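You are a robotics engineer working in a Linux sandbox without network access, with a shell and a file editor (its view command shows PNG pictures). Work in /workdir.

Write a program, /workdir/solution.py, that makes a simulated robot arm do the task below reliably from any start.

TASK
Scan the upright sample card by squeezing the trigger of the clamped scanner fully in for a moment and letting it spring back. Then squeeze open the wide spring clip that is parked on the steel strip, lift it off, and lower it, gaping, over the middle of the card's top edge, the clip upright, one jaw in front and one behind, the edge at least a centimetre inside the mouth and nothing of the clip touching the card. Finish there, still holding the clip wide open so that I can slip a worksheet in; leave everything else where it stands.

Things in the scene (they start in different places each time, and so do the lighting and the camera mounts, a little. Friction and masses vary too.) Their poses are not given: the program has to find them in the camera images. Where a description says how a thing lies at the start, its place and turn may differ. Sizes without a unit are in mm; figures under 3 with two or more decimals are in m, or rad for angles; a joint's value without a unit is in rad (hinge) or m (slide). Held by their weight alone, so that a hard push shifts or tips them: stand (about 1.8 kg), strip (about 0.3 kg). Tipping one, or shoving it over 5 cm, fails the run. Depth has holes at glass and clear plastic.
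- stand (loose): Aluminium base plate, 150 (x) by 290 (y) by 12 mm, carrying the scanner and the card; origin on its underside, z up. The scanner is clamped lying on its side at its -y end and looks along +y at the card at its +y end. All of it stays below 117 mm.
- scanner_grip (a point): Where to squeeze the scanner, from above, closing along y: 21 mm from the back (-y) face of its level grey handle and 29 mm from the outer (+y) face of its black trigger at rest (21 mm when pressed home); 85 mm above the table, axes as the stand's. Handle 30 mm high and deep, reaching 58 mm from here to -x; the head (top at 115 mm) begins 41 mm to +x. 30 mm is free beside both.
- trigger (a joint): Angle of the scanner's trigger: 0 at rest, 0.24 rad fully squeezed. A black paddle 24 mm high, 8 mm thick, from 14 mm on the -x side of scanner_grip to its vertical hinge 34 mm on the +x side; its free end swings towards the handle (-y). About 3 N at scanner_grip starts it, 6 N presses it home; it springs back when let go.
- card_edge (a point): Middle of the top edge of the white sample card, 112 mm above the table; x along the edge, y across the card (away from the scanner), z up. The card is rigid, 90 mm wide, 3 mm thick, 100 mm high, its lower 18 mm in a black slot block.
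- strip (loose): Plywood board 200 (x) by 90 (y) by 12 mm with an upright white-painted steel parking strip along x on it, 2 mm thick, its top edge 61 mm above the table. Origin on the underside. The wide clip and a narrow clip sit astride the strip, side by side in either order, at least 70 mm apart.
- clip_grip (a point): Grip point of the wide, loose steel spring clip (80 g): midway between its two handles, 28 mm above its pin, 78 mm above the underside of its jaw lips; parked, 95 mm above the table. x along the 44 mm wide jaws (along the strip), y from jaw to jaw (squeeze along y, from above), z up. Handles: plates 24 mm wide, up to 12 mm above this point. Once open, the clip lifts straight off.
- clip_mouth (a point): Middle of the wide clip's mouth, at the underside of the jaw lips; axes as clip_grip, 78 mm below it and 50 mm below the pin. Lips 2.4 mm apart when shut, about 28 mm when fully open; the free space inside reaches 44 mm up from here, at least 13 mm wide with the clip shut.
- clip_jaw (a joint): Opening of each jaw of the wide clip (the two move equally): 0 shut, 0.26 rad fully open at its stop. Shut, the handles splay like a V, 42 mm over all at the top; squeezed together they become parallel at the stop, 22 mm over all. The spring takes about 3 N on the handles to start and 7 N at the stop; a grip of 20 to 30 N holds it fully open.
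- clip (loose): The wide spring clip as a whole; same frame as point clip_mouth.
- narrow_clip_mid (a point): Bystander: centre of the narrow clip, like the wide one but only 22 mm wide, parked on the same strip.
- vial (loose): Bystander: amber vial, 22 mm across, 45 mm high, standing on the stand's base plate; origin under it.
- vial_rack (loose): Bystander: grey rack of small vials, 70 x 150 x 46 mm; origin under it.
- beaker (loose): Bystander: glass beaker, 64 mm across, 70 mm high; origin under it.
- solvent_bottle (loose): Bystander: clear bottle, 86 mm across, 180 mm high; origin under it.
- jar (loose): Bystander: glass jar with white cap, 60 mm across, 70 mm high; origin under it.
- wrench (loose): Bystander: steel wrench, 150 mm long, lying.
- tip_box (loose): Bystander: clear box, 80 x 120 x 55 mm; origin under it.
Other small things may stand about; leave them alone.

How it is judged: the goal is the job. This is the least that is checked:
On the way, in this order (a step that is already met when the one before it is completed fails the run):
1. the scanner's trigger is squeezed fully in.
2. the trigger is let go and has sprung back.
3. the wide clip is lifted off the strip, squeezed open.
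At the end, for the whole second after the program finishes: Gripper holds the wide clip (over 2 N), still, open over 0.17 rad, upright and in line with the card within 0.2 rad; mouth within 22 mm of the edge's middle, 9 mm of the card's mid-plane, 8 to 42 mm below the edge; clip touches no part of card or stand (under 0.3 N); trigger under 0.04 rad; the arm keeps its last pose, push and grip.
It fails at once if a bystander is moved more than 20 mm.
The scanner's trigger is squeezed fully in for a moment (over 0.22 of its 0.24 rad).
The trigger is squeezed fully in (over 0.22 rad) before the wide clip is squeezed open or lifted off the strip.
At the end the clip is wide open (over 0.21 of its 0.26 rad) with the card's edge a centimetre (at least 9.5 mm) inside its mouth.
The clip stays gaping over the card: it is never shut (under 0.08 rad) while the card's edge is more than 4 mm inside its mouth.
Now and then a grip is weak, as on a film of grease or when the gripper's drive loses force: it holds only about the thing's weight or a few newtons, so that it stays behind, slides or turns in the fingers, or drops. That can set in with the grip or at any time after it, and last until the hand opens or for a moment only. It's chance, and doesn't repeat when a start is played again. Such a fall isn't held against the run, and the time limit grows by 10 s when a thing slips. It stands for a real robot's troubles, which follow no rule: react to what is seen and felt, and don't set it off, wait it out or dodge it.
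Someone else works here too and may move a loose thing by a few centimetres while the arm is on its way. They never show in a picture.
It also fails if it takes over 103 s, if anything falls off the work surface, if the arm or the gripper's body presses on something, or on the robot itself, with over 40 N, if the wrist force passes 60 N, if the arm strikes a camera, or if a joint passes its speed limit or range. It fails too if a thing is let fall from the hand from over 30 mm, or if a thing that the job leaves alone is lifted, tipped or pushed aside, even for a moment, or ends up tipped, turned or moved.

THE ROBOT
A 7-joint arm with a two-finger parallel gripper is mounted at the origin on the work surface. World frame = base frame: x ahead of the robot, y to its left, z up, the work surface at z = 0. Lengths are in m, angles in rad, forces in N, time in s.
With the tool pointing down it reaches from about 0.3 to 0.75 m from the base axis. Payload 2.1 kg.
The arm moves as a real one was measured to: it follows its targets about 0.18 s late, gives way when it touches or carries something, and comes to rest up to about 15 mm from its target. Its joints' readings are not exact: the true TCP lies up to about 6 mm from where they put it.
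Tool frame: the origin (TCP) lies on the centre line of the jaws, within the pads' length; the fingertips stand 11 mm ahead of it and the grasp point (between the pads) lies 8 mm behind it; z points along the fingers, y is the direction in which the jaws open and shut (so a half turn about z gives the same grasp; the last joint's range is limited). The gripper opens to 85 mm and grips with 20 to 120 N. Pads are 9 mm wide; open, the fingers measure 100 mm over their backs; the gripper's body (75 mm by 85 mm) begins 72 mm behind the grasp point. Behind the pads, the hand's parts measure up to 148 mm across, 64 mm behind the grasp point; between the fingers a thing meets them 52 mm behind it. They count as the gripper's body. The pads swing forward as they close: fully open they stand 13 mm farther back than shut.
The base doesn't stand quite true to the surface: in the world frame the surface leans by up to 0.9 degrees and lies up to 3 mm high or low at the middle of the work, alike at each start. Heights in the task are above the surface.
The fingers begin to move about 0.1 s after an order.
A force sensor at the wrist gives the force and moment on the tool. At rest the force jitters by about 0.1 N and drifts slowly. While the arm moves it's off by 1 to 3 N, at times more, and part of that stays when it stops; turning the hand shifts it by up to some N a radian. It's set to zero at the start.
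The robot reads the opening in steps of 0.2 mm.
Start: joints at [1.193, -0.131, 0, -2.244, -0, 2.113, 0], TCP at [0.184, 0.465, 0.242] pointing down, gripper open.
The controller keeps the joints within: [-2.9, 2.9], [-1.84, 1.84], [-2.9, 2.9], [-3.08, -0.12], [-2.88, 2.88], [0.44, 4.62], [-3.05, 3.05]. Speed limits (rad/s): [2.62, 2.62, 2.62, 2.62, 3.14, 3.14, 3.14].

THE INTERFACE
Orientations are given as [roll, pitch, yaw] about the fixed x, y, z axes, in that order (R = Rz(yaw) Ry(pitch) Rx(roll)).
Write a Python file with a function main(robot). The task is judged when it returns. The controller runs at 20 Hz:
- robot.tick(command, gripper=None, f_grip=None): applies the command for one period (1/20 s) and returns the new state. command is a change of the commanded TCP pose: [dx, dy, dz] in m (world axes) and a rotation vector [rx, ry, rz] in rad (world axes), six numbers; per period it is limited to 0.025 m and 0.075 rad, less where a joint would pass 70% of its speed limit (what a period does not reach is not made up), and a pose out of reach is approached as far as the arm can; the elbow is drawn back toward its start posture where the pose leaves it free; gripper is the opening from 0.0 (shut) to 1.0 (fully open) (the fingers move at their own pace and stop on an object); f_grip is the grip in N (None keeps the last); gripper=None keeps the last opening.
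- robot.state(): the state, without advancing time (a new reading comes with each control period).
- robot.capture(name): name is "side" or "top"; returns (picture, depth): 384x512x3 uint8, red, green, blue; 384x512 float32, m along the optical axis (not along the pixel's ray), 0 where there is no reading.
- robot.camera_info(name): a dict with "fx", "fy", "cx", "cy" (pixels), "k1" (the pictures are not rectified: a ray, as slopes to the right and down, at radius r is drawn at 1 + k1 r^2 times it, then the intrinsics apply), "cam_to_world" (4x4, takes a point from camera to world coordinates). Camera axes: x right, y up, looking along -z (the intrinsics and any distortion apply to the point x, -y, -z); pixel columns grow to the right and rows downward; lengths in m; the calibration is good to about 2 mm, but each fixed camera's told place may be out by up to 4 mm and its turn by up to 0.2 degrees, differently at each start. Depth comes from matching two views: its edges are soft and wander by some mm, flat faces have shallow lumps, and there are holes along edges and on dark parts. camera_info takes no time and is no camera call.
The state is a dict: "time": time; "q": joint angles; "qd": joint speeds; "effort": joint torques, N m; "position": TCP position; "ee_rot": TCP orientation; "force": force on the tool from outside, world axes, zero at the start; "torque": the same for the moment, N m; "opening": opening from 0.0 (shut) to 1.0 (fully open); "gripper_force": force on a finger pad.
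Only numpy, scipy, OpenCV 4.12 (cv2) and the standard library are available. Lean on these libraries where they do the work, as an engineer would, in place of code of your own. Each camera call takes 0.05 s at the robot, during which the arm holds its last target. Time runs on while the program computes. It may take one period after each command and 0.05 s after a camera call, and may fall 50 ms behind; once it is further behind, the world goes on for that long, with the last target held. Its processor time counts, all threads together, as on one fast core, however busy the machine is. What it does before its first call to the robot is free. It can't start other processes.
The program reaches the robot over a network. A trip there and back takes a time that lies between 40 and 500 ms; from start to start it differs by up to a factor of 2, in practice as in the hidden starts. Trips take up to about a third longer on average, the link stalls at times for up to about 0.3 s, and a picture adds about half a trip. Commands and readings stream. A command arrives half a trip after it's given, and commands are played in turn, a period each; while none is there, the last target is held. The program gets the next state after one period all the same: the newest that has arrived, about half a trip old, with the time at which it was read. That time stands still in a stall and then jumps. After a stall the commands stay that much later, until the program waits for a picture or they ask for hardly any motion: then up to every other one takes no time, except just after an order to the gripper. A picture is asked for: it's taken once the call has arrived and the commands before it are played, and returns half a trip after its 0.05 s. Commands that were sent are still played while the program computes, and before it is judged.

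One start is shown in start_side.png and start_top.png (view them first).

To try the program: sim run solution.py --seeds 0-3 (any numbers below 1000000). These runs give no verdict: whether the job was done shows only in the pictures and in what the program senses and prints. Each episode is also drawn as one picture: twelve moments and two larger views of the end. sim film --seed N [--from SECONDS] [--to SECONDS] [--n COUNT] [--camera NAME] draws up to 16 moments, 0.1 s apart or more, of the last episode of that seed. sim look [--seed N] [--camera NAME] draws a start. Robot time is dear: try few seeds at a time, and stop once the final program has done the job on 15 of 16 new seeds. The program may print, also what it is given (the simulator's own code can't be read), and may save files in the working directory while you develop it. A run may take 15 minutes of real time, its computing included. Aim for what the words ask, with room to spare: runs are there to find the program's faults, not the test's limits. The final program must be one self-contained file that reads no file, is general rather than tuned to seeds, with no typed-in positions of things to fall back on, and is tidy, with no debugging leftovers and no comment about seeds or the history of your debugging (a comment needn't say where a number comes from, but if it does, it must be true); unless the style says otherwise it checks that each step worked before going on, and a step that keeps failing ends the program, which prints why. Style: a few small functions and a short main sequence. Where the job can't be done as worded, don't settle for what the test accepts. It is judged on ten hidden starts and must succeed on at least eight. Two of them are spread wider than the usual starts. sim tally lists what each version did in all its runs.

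```bash
cd /workdir; ls -la; sim --help; nproc
```

View /workdir/start_side.png

View /workdir/start_top.png

```text
total 508
drwxr-xr-x  3 agent agent   4096 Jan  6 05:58 .
drwxr-xr-x 23 root  root    4096 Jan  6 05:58 ..
drwxr-xr-x  2 agent agent   4096 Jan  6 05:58 pics
-rw-r--r--  1 agent agent 261349 Jan  1  1970 start_side.png
-rw-r--r--  1 agent agent 244166 Jan  1  1970 start_top.png
usage: sim [-h] {run,look,film,tally} ...

positional arguments:
  {run,look,film,tally}

options:
  -h, --help            show this help message and exit
4
```

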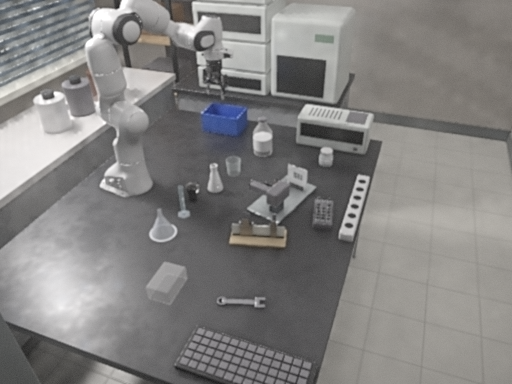

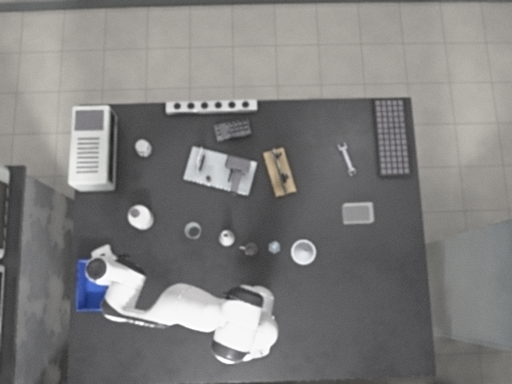

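```bash
cd /workdir; for c in run look film tally; do sim $c --help; done; ls pics; python3 -c "import matplotlib; print(matplotlib.__version__)"; python3 -V; pip list 2>/dev/null
```

```text
usage: sim run [-h] [--seeds SEEDS] [--film] program

positional arguments:
  program

options:
  -h, --help     show this help message and exit
  --seeds SEEDS
  --film
usage: sim look [-h] [--seed SEED] [--camera CAMERA]

options:
  -h, --help       show this help message and exit
  --seed SEED
  --camera CAMERA
usage: sim film [-h] [--seed SEED] [--from START] [--to STOP] [--n N]
                [--camera CAMERA]

options:
  -h, --help       show this help message and exit
  --seed SEED
  --from START
  --to STOP
  --n N
  --camera CAMERA
usage: sim tally [-h] [program]

positional arguments:
  program

options:
  -h, --help  show this help message and exit
Python 3.13.15
Traceback (most recent call last):
  File "<string>", line 1, in <module>
    import matplotlib; print(matplotlib.__version__)
    ^^^^^^^^^^^^^^^^^
ModuleNotFoundError: No module named 'matplotlib'
```

```bash
cd /workdir; mkdir -p dev data; cat > dev/grab.py <<'E'
import numpy as np, pickle, time, os
def main(robot):
    d={'info':{n:robot.camera_info(n) for n in('side','top')},'state':robot.state()}
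    for n in ('side','top'):
        d[n]=[]
        for i in range(4):
            d[n].append(robot.capture(n)); print(n,robot.state()['time'])
    print(d['info'],d['state'])
    k=len(os.listdir('/workdir/data'))
    pickle.dump(d,open('/workdir/data/g%d_%d.pkl'%(k,int(abs(d['info']['top']['cam_to_world'][0][3])*1e5)),'wb'))
E
sim run dev/grab.py --seeds 0; ls data pics
```

```text
seed 0: ran (6.63 s)
  peaks (forces smoothed over 0.04 s; joint_speed as a share of its limit): {'wrist_N': 0.1, 'joint_speed': 0.0}
  printed:
    side 0.4417
    side 1.1583
    side 1.8167
    side 2.4417
    top 3.1583
    top 3.8083
    top 4.475
    top 5.1417
    {'side': {'fx': 433.5716567283724, 'fy': 433.5716567283724, 'cx': 254.8044412553054, 'cy': 193.09710034211213, 'k1': -0.030633717048695858, 'cam_to_world': array([[ 0.9264019 , -0.21676165,  0.3078862 ,  1.05495012],
           [ 0.37653017,  0.5379325 , -0.75422388, -1.25851526],
           [-0.00213518,  0.81464288,  0.57995898,  1.05455202],
           [ 0.        ,  0.        ,  0.        ,  1.        ]])}, 'top': {'fx': 516.9845318701882, 'fy': 516.9845318701882, 'cx': 249.3364643280422, 'cy': 182.86701687205976, 'k1': -0.062344678041050275, 'cam_to_world': array([[-1.54249716e-02,  9.79408361e-01, -2.01299113e-01,
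             1.15683405e-01],
           [-9.99870115e-01, -1.60495720e-02, -1.47102935e-03,
            -1.54543888e-02],
           [-4.67150305e-03,  2.01250277e-01,  9.79528715e-01,
             2.17514343e+00],
           [ 0.00000000e+00,  0.00000000e+00,  0.00000000e+00,
             1.00000000e+00]])}} {'time': 0.0, 'q': array([ 1.19299888e+00, -1.32030305e-01,  9.76885142e-07, -2.24292125e+00,
           -3.81169840e-08,  2.11245758e+00,  2.09770682e-06]), 'qd': array([-8.68867425e-04, -4.45216954e-04, -5.59458843e-04,  1.36035541e-04,
            4.92048361e-04,  1.47701482e-03,  4.93933892e-05]), 'effort': array([ -0.38193512, -26.04002956,  -0.55394354,  23.02214619,
             0.67925694,   2.37424242,   0.11151622]), 'position': array([0.18458273, 0.46510798, 0.24312041]), 'ee_rot': array([ 3.14159250e+00, -1.56663639e-03,  1.19299778e+00]), 'force': array([0., 0., 0.]), 'torque': array([-0.00195024, -0.00126149, -0.00293348]), 'gripper_force': 0.0, 'opening': 0.9987470725995315}
1 run
data:
g0_11568.pkl

pics:
```

```bash
cd /workdir; sim run dev/grab.py --seeds 1-5 | grep -E "seed|top [0-9]"; ls -t data; cat > dev/v.py <<'E'
import pickle,sys,numpy as np,cv2,glob
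d=pickle.load(open(sys.argv[1],'rb'))
out=[]
for n,(x0,y0,w,h) in (('top',(170,120,150,100)),('side',(200,155,150,100))):
    im=np.mean([c[0] for c in d[n]],0)[y0:y0+h,x0:x0+w].astype(np.uint8)
    D=np.array([c[1] for c in d[n]]); 
    I=d['info'][n]
    v,u=np.mgrid[:384,:512]; x=(u-I['cx'])/I['fx']; y=(v-I['cy'])/I['fy']
    r2=x*x+y*y; s=1/(1+I['k1']*r2); x*=s;y*=s
    T=I['cam_to_world']
    z=(np.stack([x*D[0],-y*D[0],-D[0]],-1)@T[:3,:3].T+T[:3,3])[...,2]
    zz=cv2.applyColorMap(np.clip((z+0.02)/0.15*255,0,255).astype(np.uint8),cv2.COLORMAP_TURBO); zz[D[0]==0]=0
    ok=(D>0).all(0); print(n,np.median(D.std(0)[ok]))
    out.append(np.hstack([cv2.resize(im[...,::-1],None,fx=6,fy=6,interpolation=cv2.INTER_CUBIC),cv2.resize(zz[y0:y0+h,x0:x0+w],None,fx=6,fy=6,interpolation=cv2.INTER_NEAREST)]))
cv2.imwrite('/tmp/v.png',np.vstack(out))
E
python3 dev/v.py data/g0*
```

View /tmp/v.png

```text
seed 1: ran (5.28 s)
    top 2.3417
    top 2.8417
    top 3.325
    top 3.8417
seed 2: ran (5.35 s)
    top 2.35
    top 2.8583
    top 3.375
    top 3.9083
seed 3: ran (7.28 s)
    top 3.5
    top 4.2583
    top 4.9833
    top 5.7083
seed 4: ran (6.12 s)
    top 2.8417
    top 3.4417
    top 3.9667
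    top 4.625
seed 5: ran (6.35 s)
    top 2.925
    top 3.5167
    top 4.2
    top 4.8333
g5_10976.pkl
g4_12396.pkl
g3_10167.pkl
g2_11068.pkl
g1_10096.pkl
g0_11568.pkl
top 0.0066146506
side 0.0048478805
```

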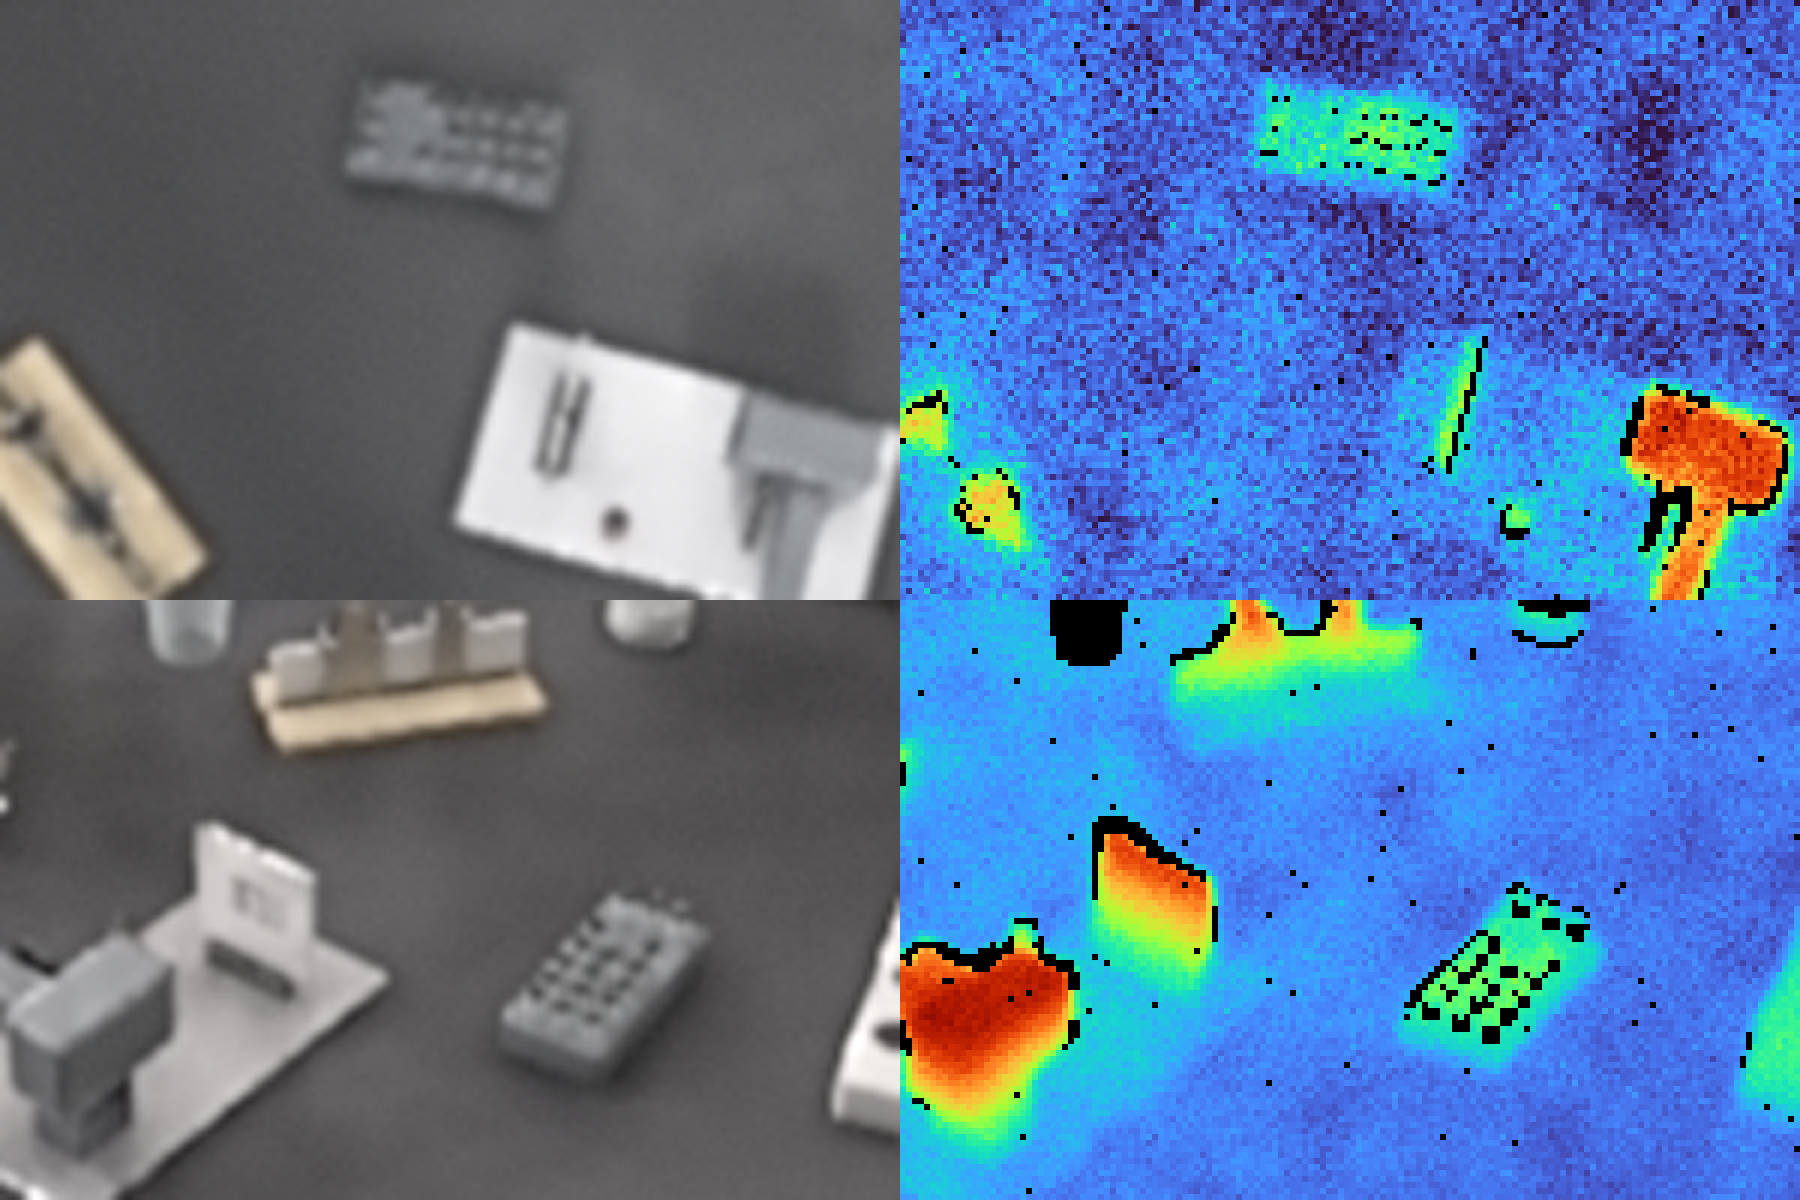

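```bash
cd /workdir; cat > dev/v2.py <<'E'
import pickle,sys,numpy as np,cv2,glob
F=sorted(glob.glob('data/g*.pkl'))
for n,(x0,y0,w,h) in (('top',(120,90,260,190)),('side',(150,110,260,190))):
    out=[]
    for f in F[:6]:
        d=pickle.load(open(f,'rb'))
        im=np.mean([c[0] for c in d[n]],0)[y0:y0+h,x0:x0+w].astype(np.uint8)
        out.append(cv2.resize(im[...,::-1],None,fx=2.5,fy=2.5,interpolation=cv2.INTER_CUBIC))
        print(n,d['info'][n]['cam_to_world'][:3,3])
    cv2.imwrite('/tmp/%s.png'%n,np.vstack([np.hstack(out[:3]),np.hstack(out[3:6])]))
E
python3 dev/v2.py; ls pics
```

View /tmp/top.png

View /tmp/side.png

```text
top [ 0.1156834  -0.01545439  2.17514343]
top [ 0.10096971 -0.00569969  2.19802611]
top [0.11068828 0.01220371 2.20101469]
top [ 0.10167502 -0.01852393  2.20224424]
top [ 0.12396774 -0.00472241  2.20211436]
top [0.10976275 0.00682018 2.1892849 ]
side [ 1.05495012 -1.25851526  1.05455202]
side [ 1.05465988 -1.24401767  1.06877557]
side [ 1.05068018 -1.24137773  1.09024369]
side [ 1.07058629 -1.2705118   1.08296782]
side [ 1.03454017 -1.23657794  1.05465059]
side [ 1.03884752 -1.24714489  1.07332412]
```

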